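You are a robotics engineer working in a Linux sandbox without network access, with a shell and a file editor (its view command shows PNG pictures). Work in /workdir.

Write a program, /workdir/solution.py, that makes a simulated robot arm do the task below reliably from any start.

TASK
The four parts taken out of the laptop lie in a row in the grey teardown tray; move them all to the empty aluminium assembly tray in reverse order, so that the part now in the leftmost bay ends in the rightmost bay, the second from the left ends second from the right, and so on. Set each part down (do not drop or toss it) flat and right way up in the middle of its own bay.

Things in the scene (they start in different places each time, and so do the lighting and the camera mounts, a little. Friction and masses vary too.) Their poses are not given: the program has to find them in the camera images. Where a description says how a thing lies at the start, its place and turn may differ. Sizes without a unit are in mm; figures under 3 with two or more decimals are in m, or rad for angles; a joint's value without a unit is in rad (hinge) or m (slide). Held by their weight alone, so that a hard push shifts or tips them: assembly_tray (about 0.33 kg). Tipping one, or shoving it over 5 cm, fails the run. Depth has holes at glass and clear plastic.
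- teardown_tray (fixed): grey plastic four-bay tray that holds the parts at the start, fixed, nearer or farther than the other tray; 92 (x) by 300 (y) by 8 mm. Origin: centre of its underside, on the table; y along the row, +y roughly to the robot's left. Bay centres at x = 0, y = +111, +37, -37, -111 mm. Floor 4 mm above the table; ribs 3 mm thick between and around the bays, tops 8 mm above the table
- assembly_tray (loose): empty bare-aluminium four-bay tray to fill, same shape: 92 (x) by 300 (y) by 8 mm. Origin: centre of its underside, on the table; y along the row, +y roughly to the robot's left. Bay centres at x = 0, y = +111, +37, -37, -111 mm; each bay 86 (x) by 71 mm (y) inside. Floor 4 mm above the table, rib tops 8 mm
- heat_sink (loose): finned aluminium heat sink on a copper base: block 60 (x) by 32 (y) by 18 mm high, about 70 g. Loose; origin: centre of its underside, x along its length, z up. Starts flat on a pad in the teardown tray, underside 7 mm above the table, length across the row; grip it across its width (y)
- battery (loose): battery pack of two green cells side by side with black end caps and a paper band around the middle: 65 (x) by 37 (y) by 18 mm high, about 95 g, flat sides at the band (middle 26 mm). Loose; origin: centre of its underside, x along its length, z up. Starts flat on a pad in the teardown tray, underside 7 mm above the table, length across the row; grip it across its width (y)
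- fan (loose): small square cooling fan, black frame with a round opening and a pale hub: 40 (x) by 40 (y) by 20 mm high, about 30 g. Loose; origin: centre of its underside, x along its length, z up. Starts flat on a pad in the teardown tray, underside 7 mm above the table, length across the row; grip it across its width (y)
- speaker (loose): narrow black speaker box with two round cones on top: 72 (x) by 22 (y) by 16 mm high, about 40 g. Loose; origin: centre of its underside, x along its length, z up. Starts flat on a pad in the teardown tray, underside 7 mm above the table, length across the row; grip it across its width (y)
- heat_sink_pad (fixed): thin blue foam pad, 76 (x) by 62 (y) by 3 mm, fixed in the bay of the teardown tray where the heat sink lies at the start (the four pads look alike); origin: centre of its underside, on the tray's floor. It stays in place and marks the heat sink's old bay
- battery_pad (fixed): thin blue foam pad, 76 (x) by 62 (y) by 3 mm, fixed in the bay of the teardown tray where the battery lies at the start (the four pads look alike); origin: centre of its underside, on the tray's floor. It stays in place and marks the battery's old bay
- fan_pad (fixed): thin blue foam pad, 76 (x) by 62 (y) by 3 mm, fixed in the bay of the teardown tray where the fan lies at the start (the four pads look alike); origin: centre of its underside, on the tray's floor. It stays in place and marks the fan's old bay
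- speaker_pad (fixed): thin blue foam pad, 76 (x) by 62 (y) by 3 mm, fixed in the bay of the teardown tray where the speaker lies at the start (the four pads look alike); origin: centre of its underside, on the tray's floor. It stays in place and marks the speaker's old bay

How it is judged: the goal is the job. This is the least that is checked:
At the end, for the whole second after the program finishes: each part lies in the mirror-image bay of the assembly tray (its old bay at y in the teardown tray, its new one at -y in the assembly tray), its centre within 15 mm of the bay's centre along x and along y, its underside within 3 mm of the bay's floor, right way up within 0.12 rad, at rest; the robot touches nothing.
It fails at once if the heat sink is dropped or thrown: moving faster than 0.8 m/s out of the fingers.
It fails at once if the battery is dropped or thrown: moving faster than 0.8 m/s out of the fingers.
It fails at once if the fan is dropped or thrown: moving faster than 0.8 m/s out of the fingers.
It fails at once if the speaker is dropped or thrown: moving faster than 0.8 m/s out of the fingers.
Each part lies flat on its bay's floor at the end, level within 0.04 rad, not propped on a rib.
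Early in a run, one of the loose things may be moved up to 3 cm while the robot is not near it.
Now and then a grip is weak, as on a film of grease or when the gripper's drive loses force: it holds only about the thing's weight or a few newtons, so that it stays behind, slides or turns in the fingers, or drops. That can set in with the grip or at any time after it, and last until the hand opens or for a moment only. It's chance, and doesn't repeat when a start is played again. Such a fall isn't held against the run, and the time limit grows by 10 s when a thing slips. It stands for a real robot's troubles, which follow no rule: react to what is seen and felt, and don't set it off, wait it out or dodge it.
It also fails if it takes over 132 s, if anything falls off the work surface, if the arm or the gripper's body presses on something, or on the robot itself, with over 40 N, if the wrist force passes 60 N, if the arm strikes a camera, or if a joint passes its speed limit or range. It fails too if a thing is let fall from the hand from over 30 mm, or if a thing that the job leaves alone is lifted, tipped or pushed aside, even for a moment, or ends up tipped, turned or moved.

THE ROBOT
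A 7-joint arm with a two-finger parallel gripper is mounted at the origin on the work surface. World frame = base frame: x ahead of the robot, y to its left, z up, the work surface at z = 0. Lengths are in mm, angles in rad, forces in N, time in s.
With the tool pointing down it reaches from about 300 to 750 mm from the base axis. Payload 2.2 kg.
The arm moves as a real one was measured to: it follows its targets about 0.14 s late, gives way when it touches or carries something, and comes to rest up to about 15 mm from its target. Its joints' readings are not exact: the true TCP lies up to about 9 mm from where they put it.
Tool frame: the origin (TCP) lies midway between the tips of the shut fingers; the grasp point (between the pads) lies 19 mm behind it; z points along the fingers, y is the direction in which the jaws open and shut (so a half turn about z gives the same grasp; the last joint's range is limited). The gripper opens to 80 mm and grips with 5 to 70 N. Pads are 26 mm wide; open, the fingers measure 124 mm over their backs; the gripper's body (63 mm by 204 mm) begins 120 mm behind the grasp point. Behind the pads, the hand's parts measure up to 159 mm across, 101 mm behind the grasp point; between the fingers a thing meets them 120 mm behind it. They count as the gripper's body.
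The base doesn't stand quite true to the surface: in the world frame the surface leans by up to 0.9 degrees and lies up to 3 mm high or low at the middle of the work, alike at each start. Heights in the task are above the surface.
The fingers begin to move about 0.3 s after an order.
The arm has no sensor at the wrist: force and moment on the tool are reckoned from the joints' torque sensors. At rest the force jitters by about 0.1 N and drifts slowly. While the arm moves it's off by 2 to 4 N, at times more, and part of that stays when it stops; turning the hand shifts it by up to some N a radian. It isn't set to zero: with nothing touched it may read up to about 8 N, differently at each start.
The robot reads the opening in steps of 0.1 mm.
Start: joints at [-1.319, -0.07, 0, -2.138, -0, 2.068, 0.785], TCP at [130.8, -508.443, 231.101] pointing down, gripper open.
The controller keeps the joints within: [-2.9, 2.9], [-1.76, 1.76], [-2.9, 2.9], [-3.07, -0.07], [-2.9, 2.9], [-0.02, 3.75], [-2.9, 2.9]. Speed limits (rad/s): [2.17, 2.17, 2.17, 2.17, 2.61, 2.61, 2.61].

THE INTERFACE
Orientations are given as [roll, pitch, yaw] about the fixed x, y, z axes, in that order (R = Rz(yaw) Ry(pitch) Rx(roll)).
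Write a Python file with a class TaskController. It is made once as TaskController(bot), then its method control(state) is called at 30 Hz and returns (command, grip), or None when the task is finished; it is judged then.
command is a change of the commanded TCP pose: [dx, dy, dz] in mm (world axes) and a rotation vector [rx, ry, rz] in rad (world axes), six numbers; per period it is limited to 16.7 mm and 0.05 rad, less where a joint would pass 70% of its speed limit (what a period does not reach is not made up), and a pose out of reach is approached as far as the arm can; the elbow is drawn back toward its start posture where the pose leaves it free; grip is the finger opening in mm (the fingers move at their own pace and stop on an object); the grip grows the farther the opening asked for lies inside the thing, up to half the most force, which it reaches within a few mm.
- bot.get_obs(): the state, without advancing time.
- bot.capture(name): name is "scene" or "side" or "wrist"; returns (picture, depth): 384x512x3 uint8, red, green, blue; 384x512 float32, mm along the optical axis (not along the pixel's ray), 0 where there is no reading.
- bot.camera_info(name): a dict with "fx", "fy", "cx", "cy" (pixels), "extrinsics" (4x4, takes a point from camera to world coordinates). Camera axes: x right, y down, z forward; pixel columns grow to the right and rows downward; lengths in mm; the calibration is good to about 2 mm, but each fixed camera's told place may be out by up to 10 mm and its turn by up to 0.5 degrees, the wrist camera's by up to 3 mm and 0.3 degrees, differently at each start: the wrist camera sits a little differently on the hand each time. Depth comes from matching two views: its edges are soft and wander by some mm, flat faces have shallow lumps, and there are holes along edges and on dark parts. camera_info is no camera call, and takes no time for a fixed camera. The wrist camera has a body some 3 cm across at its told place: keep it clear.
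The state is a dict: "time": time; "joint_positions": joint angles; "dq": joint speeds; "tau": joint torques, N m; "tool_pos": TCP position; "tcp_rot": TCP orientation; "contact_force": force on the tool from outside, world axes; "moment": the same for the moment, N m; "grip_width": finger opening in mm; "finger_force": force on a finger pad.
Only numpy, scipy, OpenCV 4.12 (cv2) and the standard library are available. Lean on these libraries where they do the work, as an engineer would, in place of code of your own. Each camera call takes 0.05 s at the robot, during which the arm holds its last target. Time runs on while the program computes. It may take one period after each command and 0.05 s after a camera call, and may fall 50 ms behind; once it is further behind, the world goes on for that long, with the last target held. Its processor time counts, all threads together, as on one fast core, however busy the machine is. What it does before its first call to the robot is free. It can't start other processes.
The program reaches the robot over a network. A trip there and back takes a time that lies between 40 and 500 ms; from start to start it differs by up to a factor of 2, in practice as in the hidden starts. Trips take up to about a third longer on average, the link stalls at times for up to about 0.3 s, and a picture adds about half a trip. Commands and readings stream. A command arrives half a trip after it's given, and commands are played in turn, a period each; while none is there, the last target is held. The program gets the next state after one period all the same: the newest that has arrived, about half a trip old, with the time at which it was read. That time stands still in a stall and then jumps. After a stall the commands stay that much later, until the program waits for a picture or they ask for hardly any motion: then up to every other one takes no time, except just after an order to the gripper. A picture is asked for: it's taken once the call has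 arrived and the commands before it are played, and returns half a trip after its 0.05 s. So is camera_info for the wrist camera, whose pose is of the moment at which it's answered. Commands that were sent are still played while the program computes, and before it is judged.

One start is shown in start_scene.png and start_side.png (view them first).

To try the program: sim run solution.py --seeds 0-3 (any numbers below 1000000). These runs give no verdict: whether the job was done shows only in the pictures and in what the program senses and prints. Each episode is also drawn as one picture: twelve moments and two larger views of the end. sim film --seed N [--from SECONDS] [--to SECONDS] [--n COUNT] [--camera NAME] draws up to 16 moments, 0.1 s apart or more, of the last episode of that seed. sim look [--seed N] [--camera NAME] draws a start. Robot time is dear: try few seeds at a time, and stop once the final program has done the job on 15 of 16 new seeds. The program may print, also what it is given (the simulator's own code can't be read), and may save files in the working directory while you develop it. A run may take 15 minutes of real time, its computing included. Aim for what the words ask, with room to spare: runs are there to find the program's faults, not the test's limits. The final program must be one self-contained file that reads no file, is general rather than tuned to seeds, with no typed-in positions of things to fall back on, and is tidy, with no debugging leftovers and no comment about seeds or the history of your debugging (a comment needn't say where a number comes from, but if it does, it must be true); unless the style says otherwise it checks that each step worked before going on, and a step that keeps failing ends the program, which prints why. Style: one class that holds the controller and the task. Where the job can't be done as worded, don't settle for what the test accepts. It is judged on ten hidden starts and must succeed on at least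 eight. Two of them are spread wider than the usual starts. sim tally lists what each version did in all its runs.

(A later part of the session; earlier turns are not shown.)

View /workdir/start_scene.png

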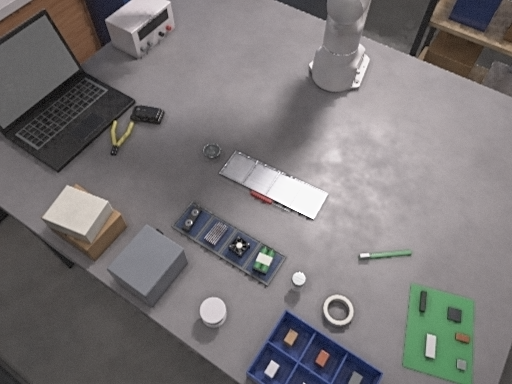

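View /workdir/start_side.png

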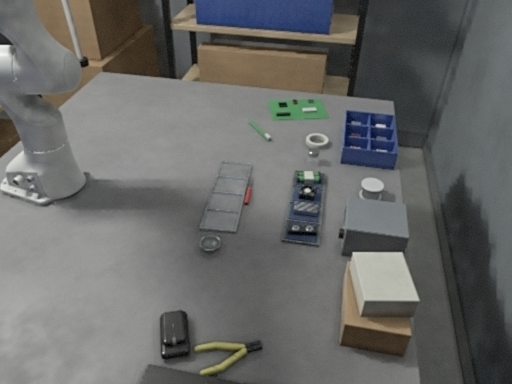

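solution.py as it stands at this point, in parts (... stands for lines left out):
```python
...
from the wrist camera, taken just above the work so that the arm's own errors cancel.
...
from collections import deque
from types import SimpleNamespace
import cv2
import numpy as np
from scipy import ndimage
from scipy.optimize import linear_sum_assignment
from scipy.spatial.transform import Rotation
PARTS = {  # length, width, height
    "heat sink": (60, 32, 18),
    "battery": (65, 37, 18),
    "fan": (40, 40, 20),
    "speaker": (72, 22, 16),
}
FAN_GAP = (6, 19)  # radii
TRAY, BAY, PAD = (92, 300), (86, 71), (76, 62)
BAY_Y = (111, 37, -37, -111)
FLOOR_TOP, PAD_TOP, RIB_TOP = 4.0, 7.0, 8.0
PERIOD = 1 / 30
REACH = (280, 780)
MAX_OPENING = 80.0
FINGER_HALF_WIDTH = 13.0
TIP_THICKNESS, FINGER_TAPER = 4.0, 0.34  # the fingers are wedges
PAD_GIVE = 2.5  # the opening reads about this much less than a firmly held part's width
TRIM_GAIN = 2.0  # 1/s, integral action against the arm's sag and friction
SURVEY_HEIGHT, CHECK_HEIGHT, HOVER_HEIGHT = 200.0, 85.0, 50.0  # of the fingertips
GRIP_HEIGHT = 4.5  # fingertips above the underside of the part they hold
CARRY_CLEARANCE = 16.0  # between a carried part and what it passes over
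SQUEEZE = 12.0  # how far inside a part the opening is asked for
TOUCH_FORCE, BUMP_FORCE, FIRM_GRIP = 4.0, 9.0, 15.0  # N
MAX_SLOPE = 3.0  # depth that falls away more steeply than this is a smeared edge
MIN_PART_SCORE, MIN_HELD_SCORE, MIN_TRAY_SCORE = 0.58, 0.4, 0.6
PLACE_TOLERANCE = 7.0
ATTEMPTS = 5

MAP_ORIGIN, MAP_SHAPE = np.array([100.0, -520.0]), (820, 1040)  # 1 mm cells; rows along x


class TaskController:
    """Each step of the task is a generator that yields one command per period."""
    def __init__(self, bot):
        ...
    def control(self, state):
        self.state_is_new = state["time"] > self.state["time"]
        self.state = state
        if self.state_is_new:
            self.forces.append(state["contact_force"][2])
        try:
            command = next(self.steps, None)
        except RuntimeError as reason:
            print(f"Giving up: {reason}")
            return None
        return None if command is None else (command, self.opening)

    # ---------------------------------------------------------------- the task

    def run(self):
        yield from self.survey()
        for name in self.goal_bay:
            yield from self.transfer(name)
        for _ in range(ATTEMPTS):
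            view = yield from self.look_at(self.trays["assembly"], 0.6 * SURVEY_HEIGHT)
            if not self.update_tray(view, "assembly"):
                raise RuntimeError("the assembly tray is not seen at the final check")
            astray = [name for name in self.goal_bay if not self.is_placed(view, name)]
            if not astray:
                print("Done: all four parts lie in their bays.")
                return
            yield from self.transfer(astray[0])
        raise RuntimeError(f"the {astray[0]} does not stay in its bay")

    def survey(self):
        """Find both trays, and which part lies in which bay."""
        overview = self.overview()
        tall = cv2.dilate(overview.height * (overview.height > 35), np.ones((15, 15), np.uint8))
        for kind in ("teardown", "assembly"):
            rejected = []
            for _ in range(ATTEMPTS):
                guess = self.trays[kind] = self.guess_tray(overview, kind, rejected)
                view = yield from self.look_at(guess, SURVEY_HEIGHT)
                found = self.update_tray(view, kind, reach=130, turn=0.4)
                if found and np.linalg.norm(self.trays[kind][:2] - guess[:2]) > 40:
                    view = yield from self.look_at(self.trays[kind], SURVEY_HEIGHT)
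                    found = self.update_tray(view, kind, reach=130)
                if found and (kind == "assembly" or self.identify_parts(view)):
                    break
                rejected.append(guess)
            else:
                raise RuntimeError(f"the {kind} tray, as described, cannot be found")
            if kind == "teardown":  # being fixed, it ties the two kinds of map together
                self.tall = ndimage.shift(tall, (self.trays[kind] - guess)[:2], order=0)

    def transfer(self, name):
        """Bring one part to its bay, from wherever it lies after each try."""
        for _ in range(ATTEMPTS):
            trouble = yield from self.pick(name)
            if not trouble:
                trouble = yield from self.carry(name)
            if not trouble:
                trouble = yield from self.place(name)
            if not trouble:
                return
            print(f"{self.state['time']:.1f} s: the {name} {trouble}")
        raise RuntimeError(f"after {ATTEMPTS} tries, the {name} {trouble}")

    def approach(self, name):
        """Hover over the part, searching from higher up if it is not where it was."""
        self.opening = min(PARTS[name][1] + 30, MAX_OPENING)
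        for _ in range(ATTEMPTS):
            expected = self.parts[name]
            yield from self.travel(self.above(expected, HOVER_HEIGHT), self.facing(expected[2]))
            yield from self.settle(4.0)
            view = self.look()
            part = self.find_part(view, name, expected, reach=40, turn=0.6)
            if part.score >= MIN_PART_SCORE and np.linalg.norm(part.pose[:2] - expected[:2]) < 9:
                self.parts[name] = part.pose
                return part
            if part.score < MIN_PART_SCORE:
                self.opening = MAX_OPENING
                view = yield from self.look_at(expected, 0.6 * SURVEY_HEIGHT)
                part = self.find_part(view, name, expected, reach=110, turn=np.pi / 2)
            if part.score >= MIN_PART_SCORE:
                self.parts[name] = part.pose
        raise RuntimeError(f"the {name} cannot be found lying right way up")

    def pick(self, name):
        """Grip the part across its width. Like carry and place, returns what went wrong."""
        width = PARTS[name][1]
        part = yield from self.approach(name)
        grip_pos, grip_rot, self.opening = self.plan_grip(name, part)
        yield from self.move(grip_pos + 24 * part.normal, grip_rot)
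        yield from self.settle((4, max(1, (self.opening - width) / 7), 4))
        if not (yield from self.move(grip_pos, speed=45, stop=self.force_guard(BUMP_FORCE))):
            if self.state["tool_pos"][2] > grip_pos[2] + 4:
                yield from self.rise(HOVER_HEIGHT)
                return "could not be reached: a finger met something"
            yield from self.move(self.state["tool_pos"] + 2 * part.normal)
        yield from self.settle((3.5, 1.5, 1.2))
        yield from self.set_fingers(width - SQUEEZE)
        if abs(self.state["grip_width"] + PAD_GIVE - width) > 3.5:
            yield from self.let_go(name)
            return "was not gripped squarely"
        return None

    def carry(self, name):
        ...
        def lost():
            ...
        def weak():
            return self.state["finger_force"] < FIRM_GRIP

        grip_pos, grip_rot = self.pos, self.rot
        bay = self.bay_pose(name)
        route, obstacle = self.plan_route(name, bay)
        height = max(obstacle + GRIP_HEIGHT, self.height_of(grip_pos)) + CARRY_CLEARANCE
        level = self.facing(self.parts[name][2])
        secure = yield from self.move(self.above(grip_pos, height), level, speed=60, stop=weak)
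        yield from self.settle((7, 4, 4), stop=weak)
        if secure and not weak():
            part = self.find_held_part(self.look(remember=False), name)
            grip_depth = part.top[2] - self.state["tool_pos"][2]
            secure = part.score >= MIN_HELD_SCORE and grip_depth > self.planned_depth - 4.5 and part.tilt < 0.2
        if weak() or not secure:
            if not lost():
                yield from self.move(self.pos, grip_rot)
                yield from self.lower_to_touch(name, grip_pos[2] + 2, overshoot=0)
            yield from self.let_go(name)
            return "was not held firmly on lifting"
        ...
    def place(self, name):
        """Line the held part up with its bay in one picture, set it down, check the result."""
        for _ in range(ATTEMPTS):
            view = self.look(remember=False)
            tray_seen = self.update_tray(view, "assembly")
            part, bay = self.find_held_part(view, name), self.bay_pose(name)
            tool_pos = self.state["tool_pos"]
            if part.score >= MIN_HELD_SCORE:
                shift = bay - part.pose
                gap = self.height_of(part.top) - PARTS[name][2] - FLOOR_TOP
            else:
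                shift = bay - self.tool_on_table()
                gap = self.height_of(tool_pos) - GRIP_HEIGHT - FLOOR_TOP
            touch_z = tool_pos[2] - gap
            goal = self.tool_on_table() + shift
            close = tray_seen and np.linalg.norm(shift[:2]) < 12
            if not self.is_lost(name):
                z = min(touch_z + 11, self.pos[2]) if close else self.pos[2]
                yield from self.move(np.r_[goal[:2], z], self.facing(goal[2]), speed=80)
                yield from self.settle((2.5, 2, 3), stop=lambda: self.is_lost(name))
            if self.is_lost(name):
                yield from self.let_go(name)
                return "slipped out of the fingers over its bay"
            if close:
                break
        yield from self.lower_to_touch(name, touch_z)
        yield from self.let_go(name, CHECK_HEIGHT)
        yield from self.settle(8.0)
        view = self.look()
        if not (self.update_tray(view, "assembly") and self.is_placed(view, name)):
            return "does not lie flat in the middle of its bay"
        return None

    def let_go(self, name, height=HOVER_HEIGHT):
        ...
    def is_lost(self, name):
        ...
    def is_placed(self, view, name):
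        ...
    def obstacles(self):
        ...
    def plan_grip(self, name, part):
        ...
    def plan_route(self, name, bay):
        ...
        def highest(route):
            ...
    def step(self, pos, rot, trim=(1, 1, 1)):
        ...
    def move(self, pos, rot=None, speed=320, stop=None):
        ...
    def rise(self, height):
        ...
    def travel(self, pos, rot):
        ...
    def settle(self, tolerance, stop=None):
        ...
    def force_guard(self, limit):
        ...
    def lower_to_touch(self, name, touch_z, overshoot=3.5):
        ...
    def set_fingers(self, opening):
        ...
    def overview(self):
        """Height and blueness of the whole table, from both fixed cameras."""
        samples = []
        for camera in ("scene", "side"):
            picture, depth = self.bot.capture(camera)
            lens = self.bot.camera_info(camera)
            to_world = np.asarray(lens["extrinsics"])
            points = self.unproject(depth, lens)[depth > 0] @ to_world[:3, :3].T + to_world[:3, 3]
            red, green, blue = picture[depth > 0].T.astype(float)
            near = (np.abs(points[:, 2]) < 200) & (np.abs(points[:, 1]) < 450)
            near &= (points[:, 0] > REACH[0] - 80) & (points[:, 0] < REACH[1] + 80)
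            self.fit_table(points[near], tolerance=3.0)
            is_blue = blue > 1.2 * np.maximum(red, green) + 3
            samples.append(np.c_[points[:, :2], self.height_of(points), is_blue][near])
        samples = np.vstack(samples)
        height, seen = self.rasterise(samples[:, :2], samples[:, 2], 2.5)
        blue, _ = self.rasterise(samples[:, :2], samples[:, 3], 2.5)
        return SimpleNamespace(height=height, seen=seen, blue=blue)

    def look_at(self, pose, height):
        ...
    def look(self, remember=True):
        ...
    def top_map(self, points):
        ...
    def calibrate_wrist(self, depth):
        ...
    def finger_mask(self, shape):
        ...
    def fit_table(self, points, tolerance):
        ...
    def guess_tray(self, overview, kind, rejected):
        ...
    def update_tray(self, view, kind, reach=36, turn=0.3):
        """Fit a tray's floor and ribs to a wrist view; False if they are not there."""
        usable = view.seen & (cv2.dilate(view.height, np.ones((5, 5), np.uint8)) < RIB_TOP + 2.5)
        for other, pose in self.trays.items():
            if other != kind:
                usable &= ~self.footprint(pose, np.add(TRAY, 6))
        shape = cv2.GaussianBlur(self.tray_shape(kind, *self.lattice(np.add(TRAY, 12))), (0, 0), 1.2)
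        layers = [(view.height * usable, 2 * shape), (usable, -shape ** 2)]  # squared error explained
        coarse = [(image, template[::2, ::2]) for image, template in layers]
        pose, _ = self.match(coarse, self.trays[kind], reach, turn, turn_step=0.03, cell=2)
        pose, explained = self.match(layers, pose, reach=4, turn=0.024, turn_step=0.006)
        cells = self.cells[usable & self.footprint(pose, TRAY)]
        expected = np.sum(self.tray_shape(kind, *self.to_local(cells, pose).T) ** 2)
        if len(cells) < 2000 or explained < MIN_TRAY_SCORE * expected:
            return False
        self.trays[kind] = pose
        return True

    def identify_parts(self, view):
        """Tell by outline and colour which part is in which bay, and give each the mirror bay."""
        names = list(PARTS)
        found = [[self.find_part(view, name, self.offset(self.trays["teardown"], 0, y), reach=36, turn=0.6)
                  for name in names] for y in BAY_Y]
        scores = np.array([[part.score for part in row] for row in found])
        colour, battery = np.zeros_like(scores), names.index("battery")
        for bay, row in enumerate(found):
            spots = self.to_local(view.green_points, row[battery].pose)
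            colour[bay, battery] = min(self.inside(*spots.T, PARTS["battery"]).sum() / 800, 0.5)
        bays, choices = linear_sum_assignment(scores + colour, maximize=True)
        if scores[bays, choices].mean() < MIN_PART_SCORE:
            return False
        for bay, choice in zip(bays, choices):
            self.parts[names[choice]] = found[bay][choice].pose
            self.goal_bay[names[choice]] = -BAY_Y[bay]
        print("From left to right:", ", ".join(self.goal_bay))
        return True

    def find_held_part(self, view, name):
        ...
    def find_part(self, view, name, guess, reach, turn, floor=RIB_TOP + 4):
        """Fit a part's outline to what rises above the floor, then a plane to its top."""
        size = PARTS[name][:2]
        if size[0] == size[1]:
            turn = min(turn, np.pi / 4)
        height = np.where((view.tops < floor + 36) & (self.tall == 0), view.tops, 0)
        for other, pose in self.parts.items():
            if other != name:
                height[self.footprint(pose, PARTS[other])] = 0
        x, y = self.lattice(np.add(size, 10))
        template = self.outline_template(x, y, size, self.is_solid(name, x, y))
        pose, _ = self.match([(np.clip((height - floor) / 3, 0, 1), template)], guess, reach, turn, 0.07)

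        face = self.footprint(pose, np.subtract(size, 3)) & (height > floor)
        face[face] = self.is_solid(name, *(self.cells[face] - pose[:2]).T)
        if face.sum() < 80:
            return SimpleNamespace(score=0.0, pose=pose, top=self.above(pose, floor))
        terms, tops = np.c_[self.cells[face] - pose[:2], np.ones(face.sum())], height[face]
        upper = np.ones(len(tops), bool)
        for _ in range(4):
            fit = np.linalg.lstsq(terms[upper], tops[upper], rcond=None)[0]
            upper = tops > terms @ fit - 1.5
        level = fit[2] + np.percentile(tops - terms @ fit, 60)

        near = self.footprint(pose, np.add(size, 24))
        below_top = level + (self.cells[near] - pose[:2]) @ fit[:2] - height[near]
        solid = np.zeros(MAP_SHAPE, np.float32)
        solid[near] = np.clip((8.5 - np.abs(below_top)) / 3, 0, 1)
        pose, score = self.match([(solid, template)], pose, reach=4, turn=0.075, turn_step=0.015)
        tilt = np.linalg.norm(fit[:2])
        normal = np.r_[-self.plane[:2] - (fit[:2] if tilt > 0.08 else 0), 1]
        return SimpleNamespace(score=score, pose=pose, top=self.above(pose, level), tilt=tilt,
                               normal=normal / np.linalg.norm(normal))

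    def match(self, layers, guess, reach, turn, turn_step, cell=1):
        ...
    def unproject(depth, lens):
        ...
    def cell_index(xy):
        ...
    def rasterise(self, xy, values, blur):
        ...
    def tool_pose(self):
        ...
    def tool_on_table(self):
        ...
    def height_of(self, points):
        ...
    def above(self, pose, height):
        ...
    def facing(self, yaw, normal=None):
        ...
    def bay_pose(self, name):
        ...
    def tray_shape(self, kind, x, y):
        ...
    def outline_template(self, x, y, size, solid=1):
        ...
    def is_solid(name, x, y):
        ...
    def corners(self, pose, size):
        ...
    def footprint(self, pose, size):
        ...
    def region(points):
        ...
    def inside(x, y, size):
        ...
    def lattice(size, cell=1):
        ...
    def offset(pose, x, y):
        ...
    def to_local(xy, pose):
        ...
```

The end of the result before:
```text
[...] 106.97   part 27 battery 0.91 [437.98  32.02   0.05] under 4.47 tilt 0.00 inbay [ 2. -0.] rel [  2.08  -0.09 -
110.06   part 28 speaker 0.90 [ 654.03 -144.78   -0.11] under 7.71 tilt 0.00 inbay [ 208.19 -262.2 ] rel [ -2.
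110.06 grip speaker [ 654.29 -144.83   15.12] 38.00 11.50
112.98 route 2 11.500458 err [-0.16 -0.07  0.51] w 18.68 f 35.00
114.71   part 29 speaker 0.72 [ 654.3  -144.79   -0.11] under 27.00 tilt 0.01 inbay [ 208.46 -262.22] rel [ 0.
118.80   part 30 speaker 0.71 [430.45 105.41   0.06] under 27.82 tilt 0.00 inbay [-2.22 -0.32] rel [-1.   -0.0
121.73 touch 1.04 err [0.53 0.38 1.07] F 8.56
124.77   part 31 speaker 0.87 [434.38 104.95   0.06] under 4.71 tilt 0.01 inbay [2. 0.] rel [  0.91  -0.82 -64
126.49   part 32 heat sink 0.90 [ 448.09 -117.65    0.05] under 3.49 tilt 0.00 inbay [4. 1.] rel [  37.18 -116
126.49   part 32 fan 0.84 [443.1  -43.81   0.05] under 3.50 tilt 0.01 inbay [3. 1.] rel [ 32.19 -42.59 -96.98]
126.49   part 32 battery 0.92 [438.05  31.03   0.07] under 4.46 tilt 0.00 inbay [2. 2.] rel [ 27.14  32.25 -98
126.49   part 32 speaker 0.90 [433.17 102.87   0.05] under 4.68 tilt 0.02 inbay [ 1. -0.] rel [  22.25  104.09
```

```bash
cd /workdir; cat ph.py - > p5.py <<'E'
cut("        if not (yield from self.move(grip_pos, speed=45","        yield from self.set_fingers(width - SQ",'''        bumped = self.force_guard(BUMP_FORCE)
        yield from self.move(grip_pos, speed=45, stop=bumped)
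        yield from self.settle((3.5, 1.5, 1.2), stop=bumped)
        if self.state["tool_pos"][2] > grip_pos[2] + self.planned_depth / 2:
            yield from self.rise(HOVER_HEIGHT)
            return "could not be reached: a finger met something"
        if bumped():
            self.planned_depth = part.top[2] - self.state["tool_pos"][2] - 1
            yield from self.move(self.state["tool_pos"] + part.normal)
''')
r("ATTEMPTS = 5","ATTEMPTS, GRIP_ATTEMPTS = 4, 8")
r('''        for _ in range(ATTEMPTS):
            trouble =''','''        for _ in range(GRIP_ATTEMPTS):
            trouble =''')
r("after {ATTEMPTS} tries","after {GRIP_ATTEMPTS} tries")
r('''            print(f"{self.state['time']:.1f} s: the {name} {trouble}")''','''            self.report(f"the {name} {trouble}")''')
r('''print("Done: all four parts lie in their bays.")''','''self.report("done, all four parts lie in their bays")''')
r('''print("From left to right:", ", ".join(self.goal_bay))''','''self.report("from left to right lie " + ", ".join(self.goal_bay))''')
r('''print(f"Giving up: {reason}")''','''self.report(f"giving up: {reason}")''')
r('''    # ---------------------------------------------------------------- the task
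''','''    def report(self, message):
        print(f"{self.state['time']:.1f} s: {message}")

    # ---------------------------------------------------------------- the task
''')
r('''            if part.score >= MIN_PART_SCORE:
                self.parts[name] = part.pose
''','''            if part.score >= MIN_PART_SCORE:
                self.report(f"the {name} lies {np.linalg.norm((part.pose - expected)[:2]):.0f} mm off")
                self.parts[name] = part.pose
''')
r('''        self.trays[kind] = pose
''','''        shift = np.linalg.norm((pose - self.trays[kind])[:2])
        if shift > reach / 3:
            self.report(f"the {kind} tray lies {shift:.0f} mm off")
        self.trays[kind] = pose
''')
r('''            if close:
                break
        yield from self.lower''','''            if close:
                break
        else:
            raise RuntimeError(f"the {name} cannot be lined up with its bay")
        yield from self.lower''')
r("return SimpleNamespace(score=0.0, pose=pose, top=self.above(pose, floor))","return SimpleNamespace(score=0.0, pose=pose, top=self.above(pose, floor), tilt=0.0, normal=None)")
r("return SimpleNamespace(height=height, seen=seen, blue=blue)","return SimpleNamespace(height=height, blue=blue)")
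r("height, seen = self.rasterise(samples","height, _ = self.rasterise(samples")
open('solution.py','w').write(s)
E
python3 p5.py; sed -n 1,290p solution.py; sim run solution.py --seeds 100-105
```

```text
"""Move four laptop parts from the teardown tray to the assembly tray, in reverse order.

The fixed cameras find the trays roughly. Everything exact is measured in height maps
from the wrist camera, taken just above the work so that the arm's own errors cancel.
Lengths are in mm. A pose on the table is (x, y, yaw); heights are above the table.
"""
from collections import deque
from types import SimpleNamespace

import cv2
import numpy as np
from scipy import ndimage
from scipy.optimize import linear_sum_assignment
from scipy.spatial.transform import Rotation

PARTS = {  # length, width, height
    "heat sink": (60, 32, 18),
    "battery": (65, 37, 18),
    "fan": (40, 40, 20),
    "speaker": (72, 22, 16),
}
FAN_GAP = (6, 19)  # radii
TRAY, BAY, PAD = (92, 300), (86, 71), (76, 62)
BAY_Y = (111, 37, -37, -111)
FLOOR_TOP, PAD_TOP, RIB_TOP = 4.0, 7.0, 8.0

PERIOD = 1 / 30
REACH = (280, 780)
MAX_OPENING = 80.0
FINGER_HALF_WIDTH = 13.0
TIP_THICKNESS, FINGER_TAPER = 4.0, 0.34  # the fingers are wedges
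PAD_GIVE = 2.5  # the opening reads about this much less than a firmly held part's width
TRIM_GAIN = 2.0  # 1/s, integral action against the arm's sag and friction

SURVEY_HEIGHT, CHECK_HEIGHT, HOVER_HEIGHT = 200.0, 85.0, 50.0  # of the fingertips
GRIP_HEIGHT = 4.5  # fingertips above the underside of the part they hold
CARRY_CLEARANCE = 16.0  # between a carried part and what it passes over
SQUEEZE = 12.0  # how far inside a part the opening is asked for
TOUCH_FORCE, BUMP_FORCE, FIRM_GRIP = 4.0, 9.0, 15.0  # N
MAX_SLOPE = 3.0  # depth that falls away more steeply than this is a smeared edge
MIN_PART_SCORE, MIN_HELD_SCORE, MIN_TRAY_SCORE = 0.58, 0.4, 0.6
PLACE_TOLERANCE = 7.0
ATTEMPTS, GRIP_ATTEMPTS = 4, 8

MAP_ORIGIN, MAP_SHAPE = np.array([100.0, -520.0]), (820, 1040)  # 1 mm cells; rows along x


class TaskController:
    """Each step of the task is a generator that yields one command per period."""

    def __init__(self, bot):
        self.cells = (np.indices(MAP_SHAPE).transpose(1, 2, 0) + MAP_ORIGIN).astype(np.float32)
        self.relief = np.zeros(MAP_SHAPE, np.float32)  # last seen height of everything
        self.tall = np.zeros(MAP_SHAPE, np.float32)  # tall things, as the fixed cameras saw them
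        self.random = np.random.default_rng(0)
        self.plane = np.zeros(3)  # the table: z = plane . (x, y, 1)
        self.trays = {}  # "teardown" and "assembly": pose
        self.parts = {}  # name: last seen pose
        self.goal_bay = {}  # name: y of its bay in the assembly tray
        self.planned_depth = 0.0  # of the fingertips below the top of the gripped part
        self.lens = self.mount_rot = self.mount_pos = None  # the wrist camera

        self.bot = bot
        self.state = bot.get_obs()
        self.state_is_new = False
        self.forces = deque([self.state["contact_force"][2]], maxlen=9)
        self.pos, self.rot = self.tool_pose()  # where the tool is meant to be
        self.trail = deque([(self.pos, self.rot)], maxlen=12)
        self.trim = np.zeros(6)
        self.opening = MAX_OPENING
        self.steps = self.run()

    def control(self, state):
        self.state_is_new = state["time"] > self.state["time"]
        self.state = state
        if self.state_is_new:
            self.forces.append(state["contact_force"][2])
        try:
            command = next(self.steps, None)
        except RuntimeError as reason:
            self.report(f"giving up: {reason}")
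            return None
        return None if command is None else (command, self.opening)

    def report(self, message):
        print(f"{self.state['time']:.1f} s: {message}")

    # ---------------------------------------------------------------- the task

    def run(self):
        yield from self.survey()
        for name in self.goal_bay:
            yield from self.transfer(name)
        for _ in range(ATTEMPTS):
            view = yield from self.look_at(self.trays["assembly"], 0.6 * SURVEY_HEIGHT)
            if not self.update_tray(view, "assembly"):
                raise RuntimeError("the assembly tray is not seen at the final check")
            astray = [name for name in self.goal_bay if not self.is_placed(view, name)]
            if not astray:
                self.report("done, all four parts lie in their bays")
                return
            yield from self.transfer(astray[0])
        raise RuntimeError(f"the {astray[0]} does not stay in its bay")

    def survey(self):
        """Find both trays, and which part lies in which bay."""
        overview = self.overview()
        tall = cv2.dilate(overview.height * (overview.height > 35), np.ones((15, 15), np.uint8))
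        for kind in ("teardown", "assembly"):
            rejected = []
            for _ in range(ATTEMPTS):
                guess = self.trays[kind] = self.guess_tray(overview, kind, rejected)
                view = yield from self.look_at(guess, SURVEY_HEIGHT)
                found = self.update_tray(view, kind, reach=130, turn=0.4)
                if found and np.linalg.norm(self.trays[kind][:2] - guess[:2]) > 40:
                    view = yield from self.look_at(self.trays[kind], SURVEY_HEIGHT)
                    found = self.update_tray(view, kind, reach=130)
                if found and (kind == "assembly" or self.identify_parts(view)):
                    break
                rejected.append(guess)
            else:
                raise RuntimeError(f"the {kind} tray, as described, cannot be found")
            if kind == "teardown":  # being fixed, it ties the two kinds of map together
                self.tall = ndimage.shift(tall, (self.trays[kind] - guess)[:2], order=0)

    def transfer(self, name):
        """Bring one part to its bay, from wherever it lies after each try."""
        for _ in range(GRIP_ATTEMPTS):
            trouble = yield from self.pick(name)
            if not trouble:
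                trouble = yield from self.carry(name)
            if not trouble:
                trouble = yield from self.place(name)
            if not trouble:
                return
            self.report(f"the {name} {trouble}")
        raise RuntimeError(f"after {GRIP_ATTEMPTS} tries, the {name} {trouble}")

    def approach(self, name):
        """Hover over the part, searching from higher up if it is not where it was."""
        self.opening = min(PARTS[name][1] + 30, MAX_OPENING)
        for _ in range(ATTEMPTS):
            expected = self.parts[name]
            yield from self.travel(self.above(expected, HOVER_HEIGHT), self.facing(expected[2]))
            yield from self.settle(4.0)
            view = self.look()
            part = self.find_part(view, name, expected, reach=40, turn=0.6)
            if part.score >= MIN_PART_SCORE and np.linalg.norm(part.pose[:2] - expected[:2]) < 9:
                self.parts[name] = part.pose
                return part
            if part.score < MIN_PART_SCORE:
                self.opening = MAX_OPENING
                view = yield from self.look_at(expected, 0.6 * SURVEY_HEIGHT)
                part = self.find_part(view, name, expected, reach=110, turn=np.pi / 2)
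            if part.score >= MIN_PART_SCORE:
                self.report(f"the {name} lies {np.linalg.norm((part.pose - expected)[:2]):.0f} mm off")
                self.parts[name] = part.pose
        raise RuntimeError(f"the {name} cannot be found lying right way up")

    def pick(self, name):
        """Grip the part across its width. Like carry and place, returns what went wrong."""
        width = PARTS[name][1]
        part = yield from self.approach(name)
        grip_pos, grip_rot, self.opening = self.plan_grip(name, part)
        yield from self.move(grip_pos + 24 * part.normal, grip_rot)
        yield from self.settle((4, max(1, (self.opening - width) / 7), 4))
        bumped = self.force_guard(BUMP_FORCE)
        yield from self.move(grip_pos, speed=45, stop=bumped)
        yield from self.settle((3.5, 1.5, 1.2), stop=bumped)
        if self.state["tool_pos"][2] > grip_pos[2] + self.planned_depth / 2:
            yield from self.rise(HOVER_HEIGHT)
            return "could not be reached: a finger met something"
        if bumped():
            self.planned_depth = part.top[2] - self.state["tool_pos"][2] - 1
            yield from self.move(self.state["tool_pos"] + part.normal)
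        yield from self.set_fingers(width - SQUEEZE)
        if abs(self.state["grip_width"] + PAD_GIVE - width) > 3.5:
            yield from self.let_go(name)
            return "was not gripped squarely"
        return None

    def carry(self, name):
        """Lift the part, see that it came along, and take it low over to its bay."""
        def lost():
            return self.is_lost(name)

        def weak():
            return self.state["finger_force"] < FIRM_GRIP

        grip_pos, grip_rot = self.pos, self.rot
        bay = self.bay_pose(name)
        route, obstacle = self.plan_route(name, bay)
        height = max(obstacle + GRIP_HEIGHT, self.height_of(grip_pos)) + CARRY_CLEARANCE
        level = self.facing(self.parts[name][2])
        secure = yield from self.move(self.above(grip_pos, height), level, speed=60, stop=weak)
        yield from self.settle((7, 4, 4), stop=weak)
        if secure and not weak():
            part = self.find_held_part(self.look(remember=False), name)
            grip_depth = part.top[2] - self.state["tool_pos"][2]
            secure = part.score >= MIN_HELD_SCORE and grip_depth > self.planned_depth - 4.5 and part.tilt < 0.2
        if weak() or not secure:
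            if not lost():
                yield from self.move(self.pos, grip_rot)
                yield from self.lower_to_touch(name, grip_pos[2] + 2, overshoot=0)
            yield from self.let_go(name)
            return "was not held firmly on lifting"
        for corner in route:
            if lost():
                break
            yield from self.move(self.above(corner, height), self.facing(bay[2]), speed=220, stop=lost)
        yield from self.settle(4.0, stop=lost)
        if lost():
            yield from self.let_go(name)
            return "slipped out of the fingers"
        return None

    def place(self, name):
        """Line the held part up with its bay in one picture, set it down, check the result."""
        for _ in range(ATTEMPTS):
            view = self.look(remember=False)
            tray_seen = self.update_tray(view, "assembly")
            part, bay = self.find_held_part(view, name), self.bay_pose(name)
            tool_pos = self.state["tool_pos"]
            if part.score >= MIN_HELD_SCORE:
                shift = bay - part.pose
                gap = self.height_of(part.top) - PARTS[name][2] - FLOOR_TOP
            else:
                shift = bay - self.tool_on_table()
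                gap = self.height_of(tool_pos) - GRIP_HEIGHT - FLOOR_TOP
            touch_z = tool_pos[2] - gap
            goal = self.tool_on_table() + shift
            close = tray_seen and np.linalg.norm(shift[:2]) < 12
            if not self.is_lost(name):
                z = min(touch_z + 11, self.pos[2]) if close else self.pos[2]
                yield from self.move(np.r_[goal[:2], z], self.facing(goal[2]), speed=80)
                yield from self.settle((2.5, 2, 3), stop=lambda: self.is_lost(name))
            if self.is_lost(name):
                yield from self.let_go(name)
                return "slipped out of the fingers over its bay"
            if close:
                break
        else:
            raise RuntimeError(f"the {name} cannot be lined up with its bay")
        yield from self.lower_to_touch(name, touch_z)
        yield from self.let_go(name, CHECK_HEIGHT)
        yield from self.settle(8.0)
        view = self.look()
        if not (self.update_tray(view, "assembly") and self.is_placed(view, name)):
            return "does not lie flat in the middle of its bay"
        return None

    def let_go(self, name, height=HOVER_HEIGHT):
        """Open just enough to clear the part without reaching the ribs, and withdraw."""
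        self.parts[name] = self.tool_on_table()
        yield from self.set_fingers(max(PARTS[name][1], self.state["grip_width"]) + 13)
        yield from self.rise(height)

    def is_lost(self, name):
        return self.state["grip_width"] < PARTS[name][1] - SQUEEZE + 3

    def is_placed(self, view, name):
        bay = self.bay_pose(name)
        part = self.find_part(view, name, bay, reach=30, turn=0.4)
        if part.score < MIN_PART_SCORE:
            return False
        self.parts[name] = part.pose
        offset = np.abs(self.to_local(part.pose[:2], bay))
        corners = np.abs(self.to_local(self.corners(part.pose, PARTS[name]), bay))
        underside = self.height_of(part.top) - PARTS[name][2]
        return bool(offset.max() < PLACE_TOLERANCE and np.all(corners < np.array(BAY) / 2)
                    and underside < FLOOR_TOP + 2.5 and part.tilt < 0.06)

    # ---------------------------------------------------------------- planning

    def obstacles(self):
        return np.maximum(cv2.medianBlur(self.relief, 5), self.tall)

    def plan_grip(self, name, part):
        """Tool pose and opening that put each finger in the free space beside the part."""
        _, width, height = PARTS[name]
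        rot = self.facing(part.pose[2], part.normal)
        near = self.footprint(part.pose, (2 * FINGER_HALF_WIDTH + 6, 180))
        xy = self.cells[near]
        points = np.c_[xy, xy @ self.plane[:2] + self.plane[2] + self.obstacles()[near]]
        _, across, below_top = rot.inv().apply(points - part.top).T
        outside = np.abs(across) - width / 2

        beside = below_top[(outside > 4) & (outside < 13) & (below_top > 6)]
        depth = height - GRIP_HEIGHT
        if beside.size:
seed 100: ran (76.24 s, 2.21 s of it while the program computed)
  peaks (forces smoothed over 0.04 s; joint_speed as a share of its limit): {'wrist_N': 5.42, 'joint_speed': 0.47}
  printed:
    3.8 s: from left to right lie fan, heat sink, battery, speaker
    74.8 s: done, all four parts lie in their bays
seed 101: ran (107.39 s, 2.53 s of it while the program computed)
  peaks (forces smoothed over 0.04 s; joint_speed as a share of its limit): {'wrist_N': 5.76, 'joint_speed': 0.39}
  printed:
    5.4 s: from left to right lie speaker, battery, fan, heat sink
    20.9 s: the speaker was not held firmly on lifting
    49.3 s: the battery was not held firmly on lifting
    89.9 s: the heat sink was not held firmly on lifting
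    105.9 s: done, all four parts lie in their bays
seed 102: ran (74.43 s, 2.24 s of it while the program computed)
  peaks (forces smoothed over 0.04 s; joint_speed as a share of its limit): {'wrist_N': 6.74, 'joint_speed': 0.4}
  printed:
    4.0 s: from left to right lie heat sink, battery, speaker, fan
    73.0 s: done, all four parts lie in their bays
seed 103: ran (85.84 s, 2.27 s of it while the program computed)
  peaks (forces smoothed over 0.04 s; joint_speed as a share of its limit): {'wrist_N': 4.91, 'joint_speed': 0.47}
  printed:
    4.5 s: from left to right lie heat sink, speaker, battery, fan
    63.2 s: the fan was not held firmly on lifting
    84.3 s: done, all four parts lie in their bays
seed 104: ran (87.03 s, 2.25 s of it while the program computed)
  peaks (forces smoothed over 0.04 s; joint_speed as a share of its limit): {'wrist_N': 4.95, 'joint_speed': 0.5}
  printed:
    5.5 s: from left to right lie heat sink, speaker, fan, battery
    85.6 s: done, all four parts lie in their bays
seed 105: ran (79.15 s, 2.17 s of it while the program computed)
  peaks (forces smoothed over 0.04 s; joint_speed as a share of its limit): {'wrist_N': 6.06, 'joint_speed': 0.42}
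  printed:
    4.2 s: from left to right lie speaker, heat sink, fan, battery
    77.6 s: done, all four parts lie in their bays
seed 100 drawn, picture: /workdir/pics/film_27_100.png
seed 101 drawn, picture: /workdir/pics/film_27_101.png
seed 102 drawn, picture: /workdir/pics/film_27_102.png
seed 103 drawn, picture: /workdir/pics/film_27_103.png
seed 104 drawn, picture: /workdir/pics/film_27_104.png
seed 105 drawn, picture: /workdir/pics/film_27_105.png
6 run
```

```bash
cd /workdir; sim run solution.py --seeds 106-110 | grep -v drawn;  sim run solution.py --seeds 111-115 | grep -v drawn; python3 -c "
import cv2,glob,numpy as np
im=[cv2.resize(cv2.imread(glob.glob(f'pics/film_*_{s}.png')[0])[675:],None,fx=.52,fy=.52,interpolation=cv2.INTER_AREA) for s in range(100,116)]
im+=[im[0]*0]*2
cv2.imwrite('m.png',np.vstack([np.hstack(im[i:i+3]) for i in range(0,18,3)]))"
```

View /workdir/m.png

```text
seed 106: ran (88.31 s, 1.86 s of it while the program computed)
  peaks (forces smoothed over 0.04 s; joint_speed as a share of its limit): {'wrist_N': 6.57, 'joint_speed': 0.5}
  printed:
    7.0 s: from left to right lie fan, heat sink, battery, speaker
    17.0 s: the fan was not held firmly on lifting
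    86.8 s: done, all four parts lie in their bays
seed 107: ran (83.64 s, 2.11 s of it while the program computed)
  peaks (forces smoothed over 0.04 s; joint_speed as a share of its limit): {'wrist_N': 5.82, 'joint_speed': 0.56}
  printed:
    4.0 s: from left to right lie fan, speaker, battery, heat sink
    82.1 s: done, all four parts lie in their bays
seed 108: ran (89.13 s, 2.13 s of it while the program computed)
  peaks (forces smoothed over 0.04 s; joint_speed as a share of its limit): {'wrist_N': 4.89, 'joint_speed': 0.57}
  printed:
    3.9 s: from left to right lie heat sink, speaker, fan, battery
    87.7 s: done, all four parts lie in their bays
seed 109: ran (86.92 s, 2.29 s of it while the program computed)
  peaks (forces smoothed over 0.04 s; joint_speed as a share of its limit): {'wrist_N': 6.77, 'joint_speed': 0.41}
  printed:
    3.8 s: from left to right lie fan, battery, heat sink, speaker
    85.4 s: done, all four parts lie in their bays
seed 110: ran (78.92 s, 2.27 s of it while the program computed)
  peaks (forces smoothed over 0.04 s; joint_speed as a share of its limit): {'wrist_N': 6.43, 'joint_speed': 0.38}
  printed:
    4.3 s: from left to right lie heat sink, battery, fan, speaker
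    77.4 s: done, all four parts lie in their bays
5 run
seed 111: ran (85.36 s, 1.95 s of it while the program computed)
  peaks (forces smoothed over 0.04 s; joint_speed as a share of its limit): {'wrist_N': 6.22, 'joint_speed': 0.48}
  printed:
    3.8 s: from left to right lie fan, battery, speaker, heat sink
    33.9 s: the battery was not held firmly on lifting
    83.9 s: done, all four parts lie in their bays
seed 112: ran (80.85 s, 1.95 s of it while the program computed)
  peaks (forces smoothed over 0.04 s; joint_speed as a share of its limit): {'wrist_N': 8.12, 'joint_speed': 0.45}
  printed:
    4.1 s: from left to right lie fan, speaker, heat sink, battery
    79.4 s: done, all four parts lie in their bays
seed 113: ran (79.52 s, 1.96 s of it while the program computed)
  peaks (forces smoothed over 0.04 s; joint_speed as a share of its limit): {'wrist_N': 5.69, 'joint_speed': 0.38}
  printed:
    3.8 s: from left to right lie battery, fan, speaker, heat sink
    78.0 s: done, all four parts lie in their bays
seed 114: ran (88.16 s, 2.15 s of it while the program computed)
  peaks (forces smoothed over 0.04 s; joint_speed as a share of its limit): {'wrist_N': 5.8, 'joint_speed': 0.56}
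  printed:
    4.8 s: from left to right lie fan, battery, speaker, heat sink
    68.8 s: the heat sink was not held firmly on lifting
    86.7 s: done, all four parts lie in their bays
seed 115: ran (87.63 s, 2.2 s of it while the program computed)
  peaks (forces smoothed over 0.04 s; joint_speed as a share of its limit): {'wrist_N': 5.65, 'joint_speed': 0.46}
  printed:
    5.0 s: from left to right lie heat sink, battery, speaker, fan
    48.5 s: the speaker was not held firmly on lifting
    86.2 s: done, all four parts lie in their bays
5 run
```

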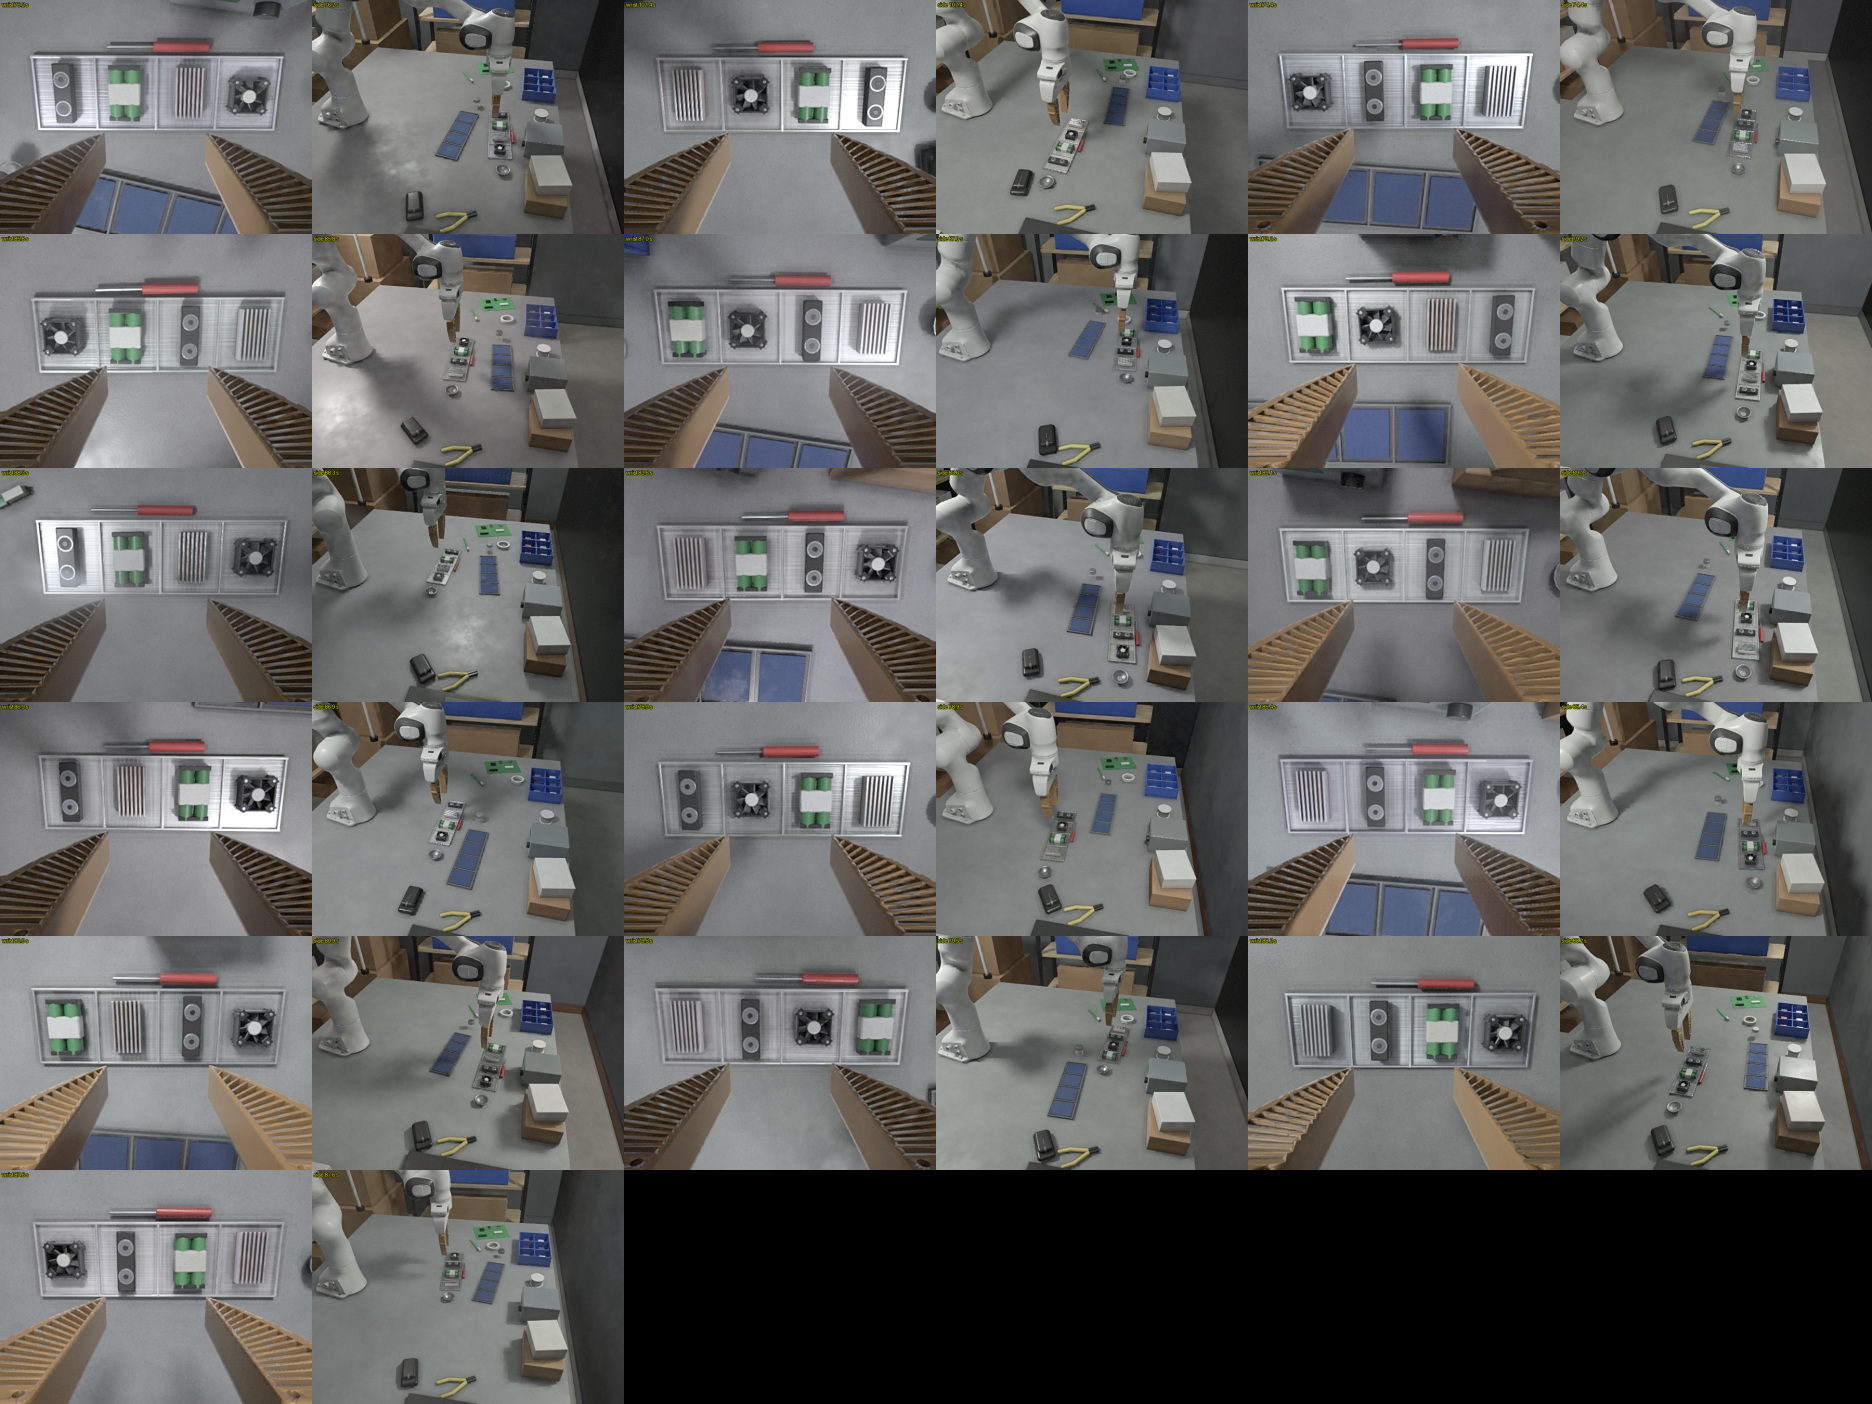

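```bash
cd /workdir; sim tally; f=$(sim film --seed 114 --camera wrist --from 7 --to 88 --n 16 | grep -o '/workdir.*png'); cp $f m.png; grep -n -i 'seed\|debug\|open(' solution.py
```

View /workdir/m.png

```text
version 1, ex1.py: 3 runs, on seeds 0,2,4; peak wrist force 1 N, highest fall 0 mm, largest shift of a thing to be left alone 0 mm
version 2, ex2.py: 9 runs, on seeds 5-13; peak wrist force 0 N, highest fall 0 mm, largest shift of a thing to be left alone 0 mm
version 3, dev.py: 1 runs, on seeds 0; peak wrist force 5 N, highest fall 0 mm, largest shift of a thing to be left alone 0 mm
version 4, dev.py: 1 runs, on seeds 4; peak wrist force 5 N, highest fall 0 mm, largest shift of a thing to be left alone 0 mm
version 5, dev.py: 4 runs, on seeds 9-12; peak wrist force 10 N, highest fall 0 mm, largest shift of a thing to be left alone 0 mm
version 6, inj.py: 3 runs, on seeds 20-22; peak wrist force 7 N, highest fall 21 mm, largest shift of a thing to be left alone 0 mm
version 7, solution.py as it stands: 16 runs, on seeds 100-115; peak wrist force 8 N, highest fall 1 mm, largest shift of a thing to be left alone 0 mm
```

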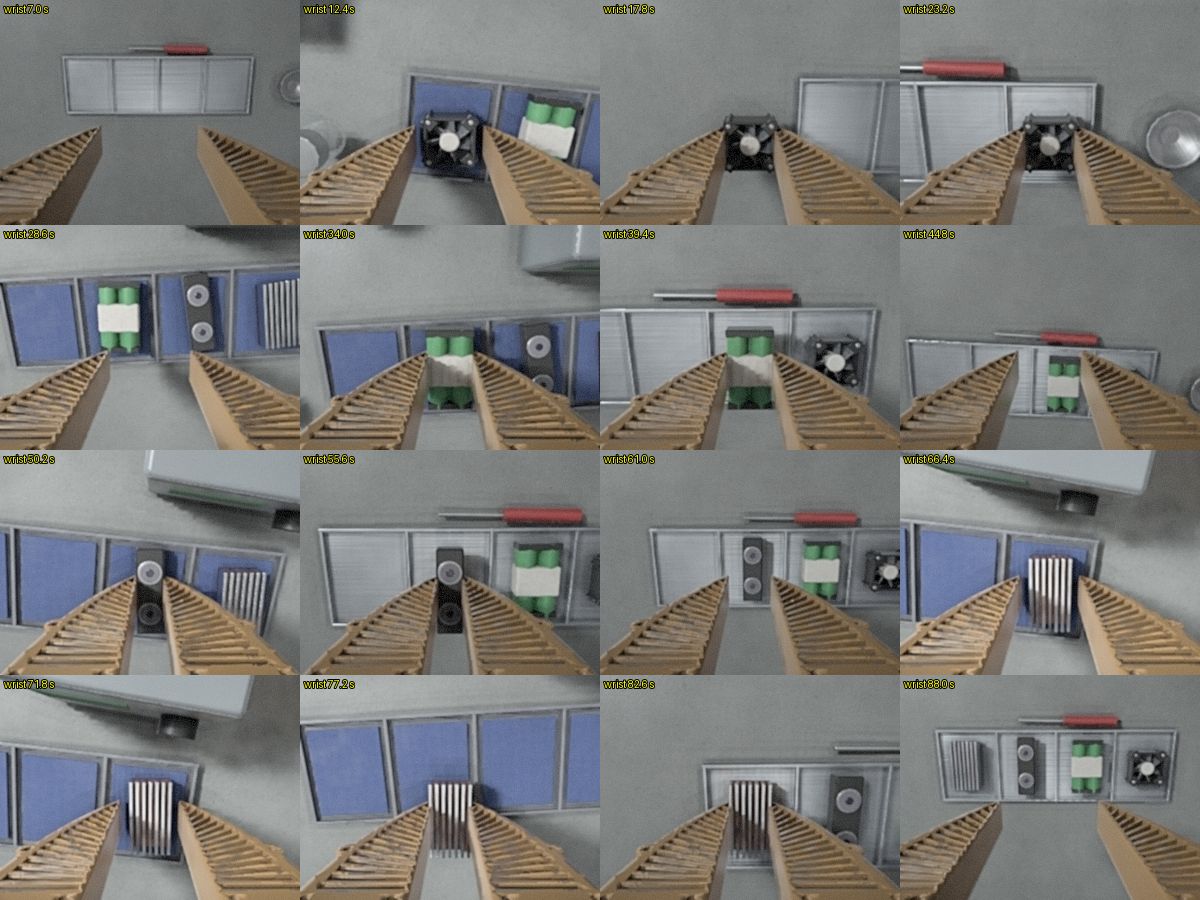

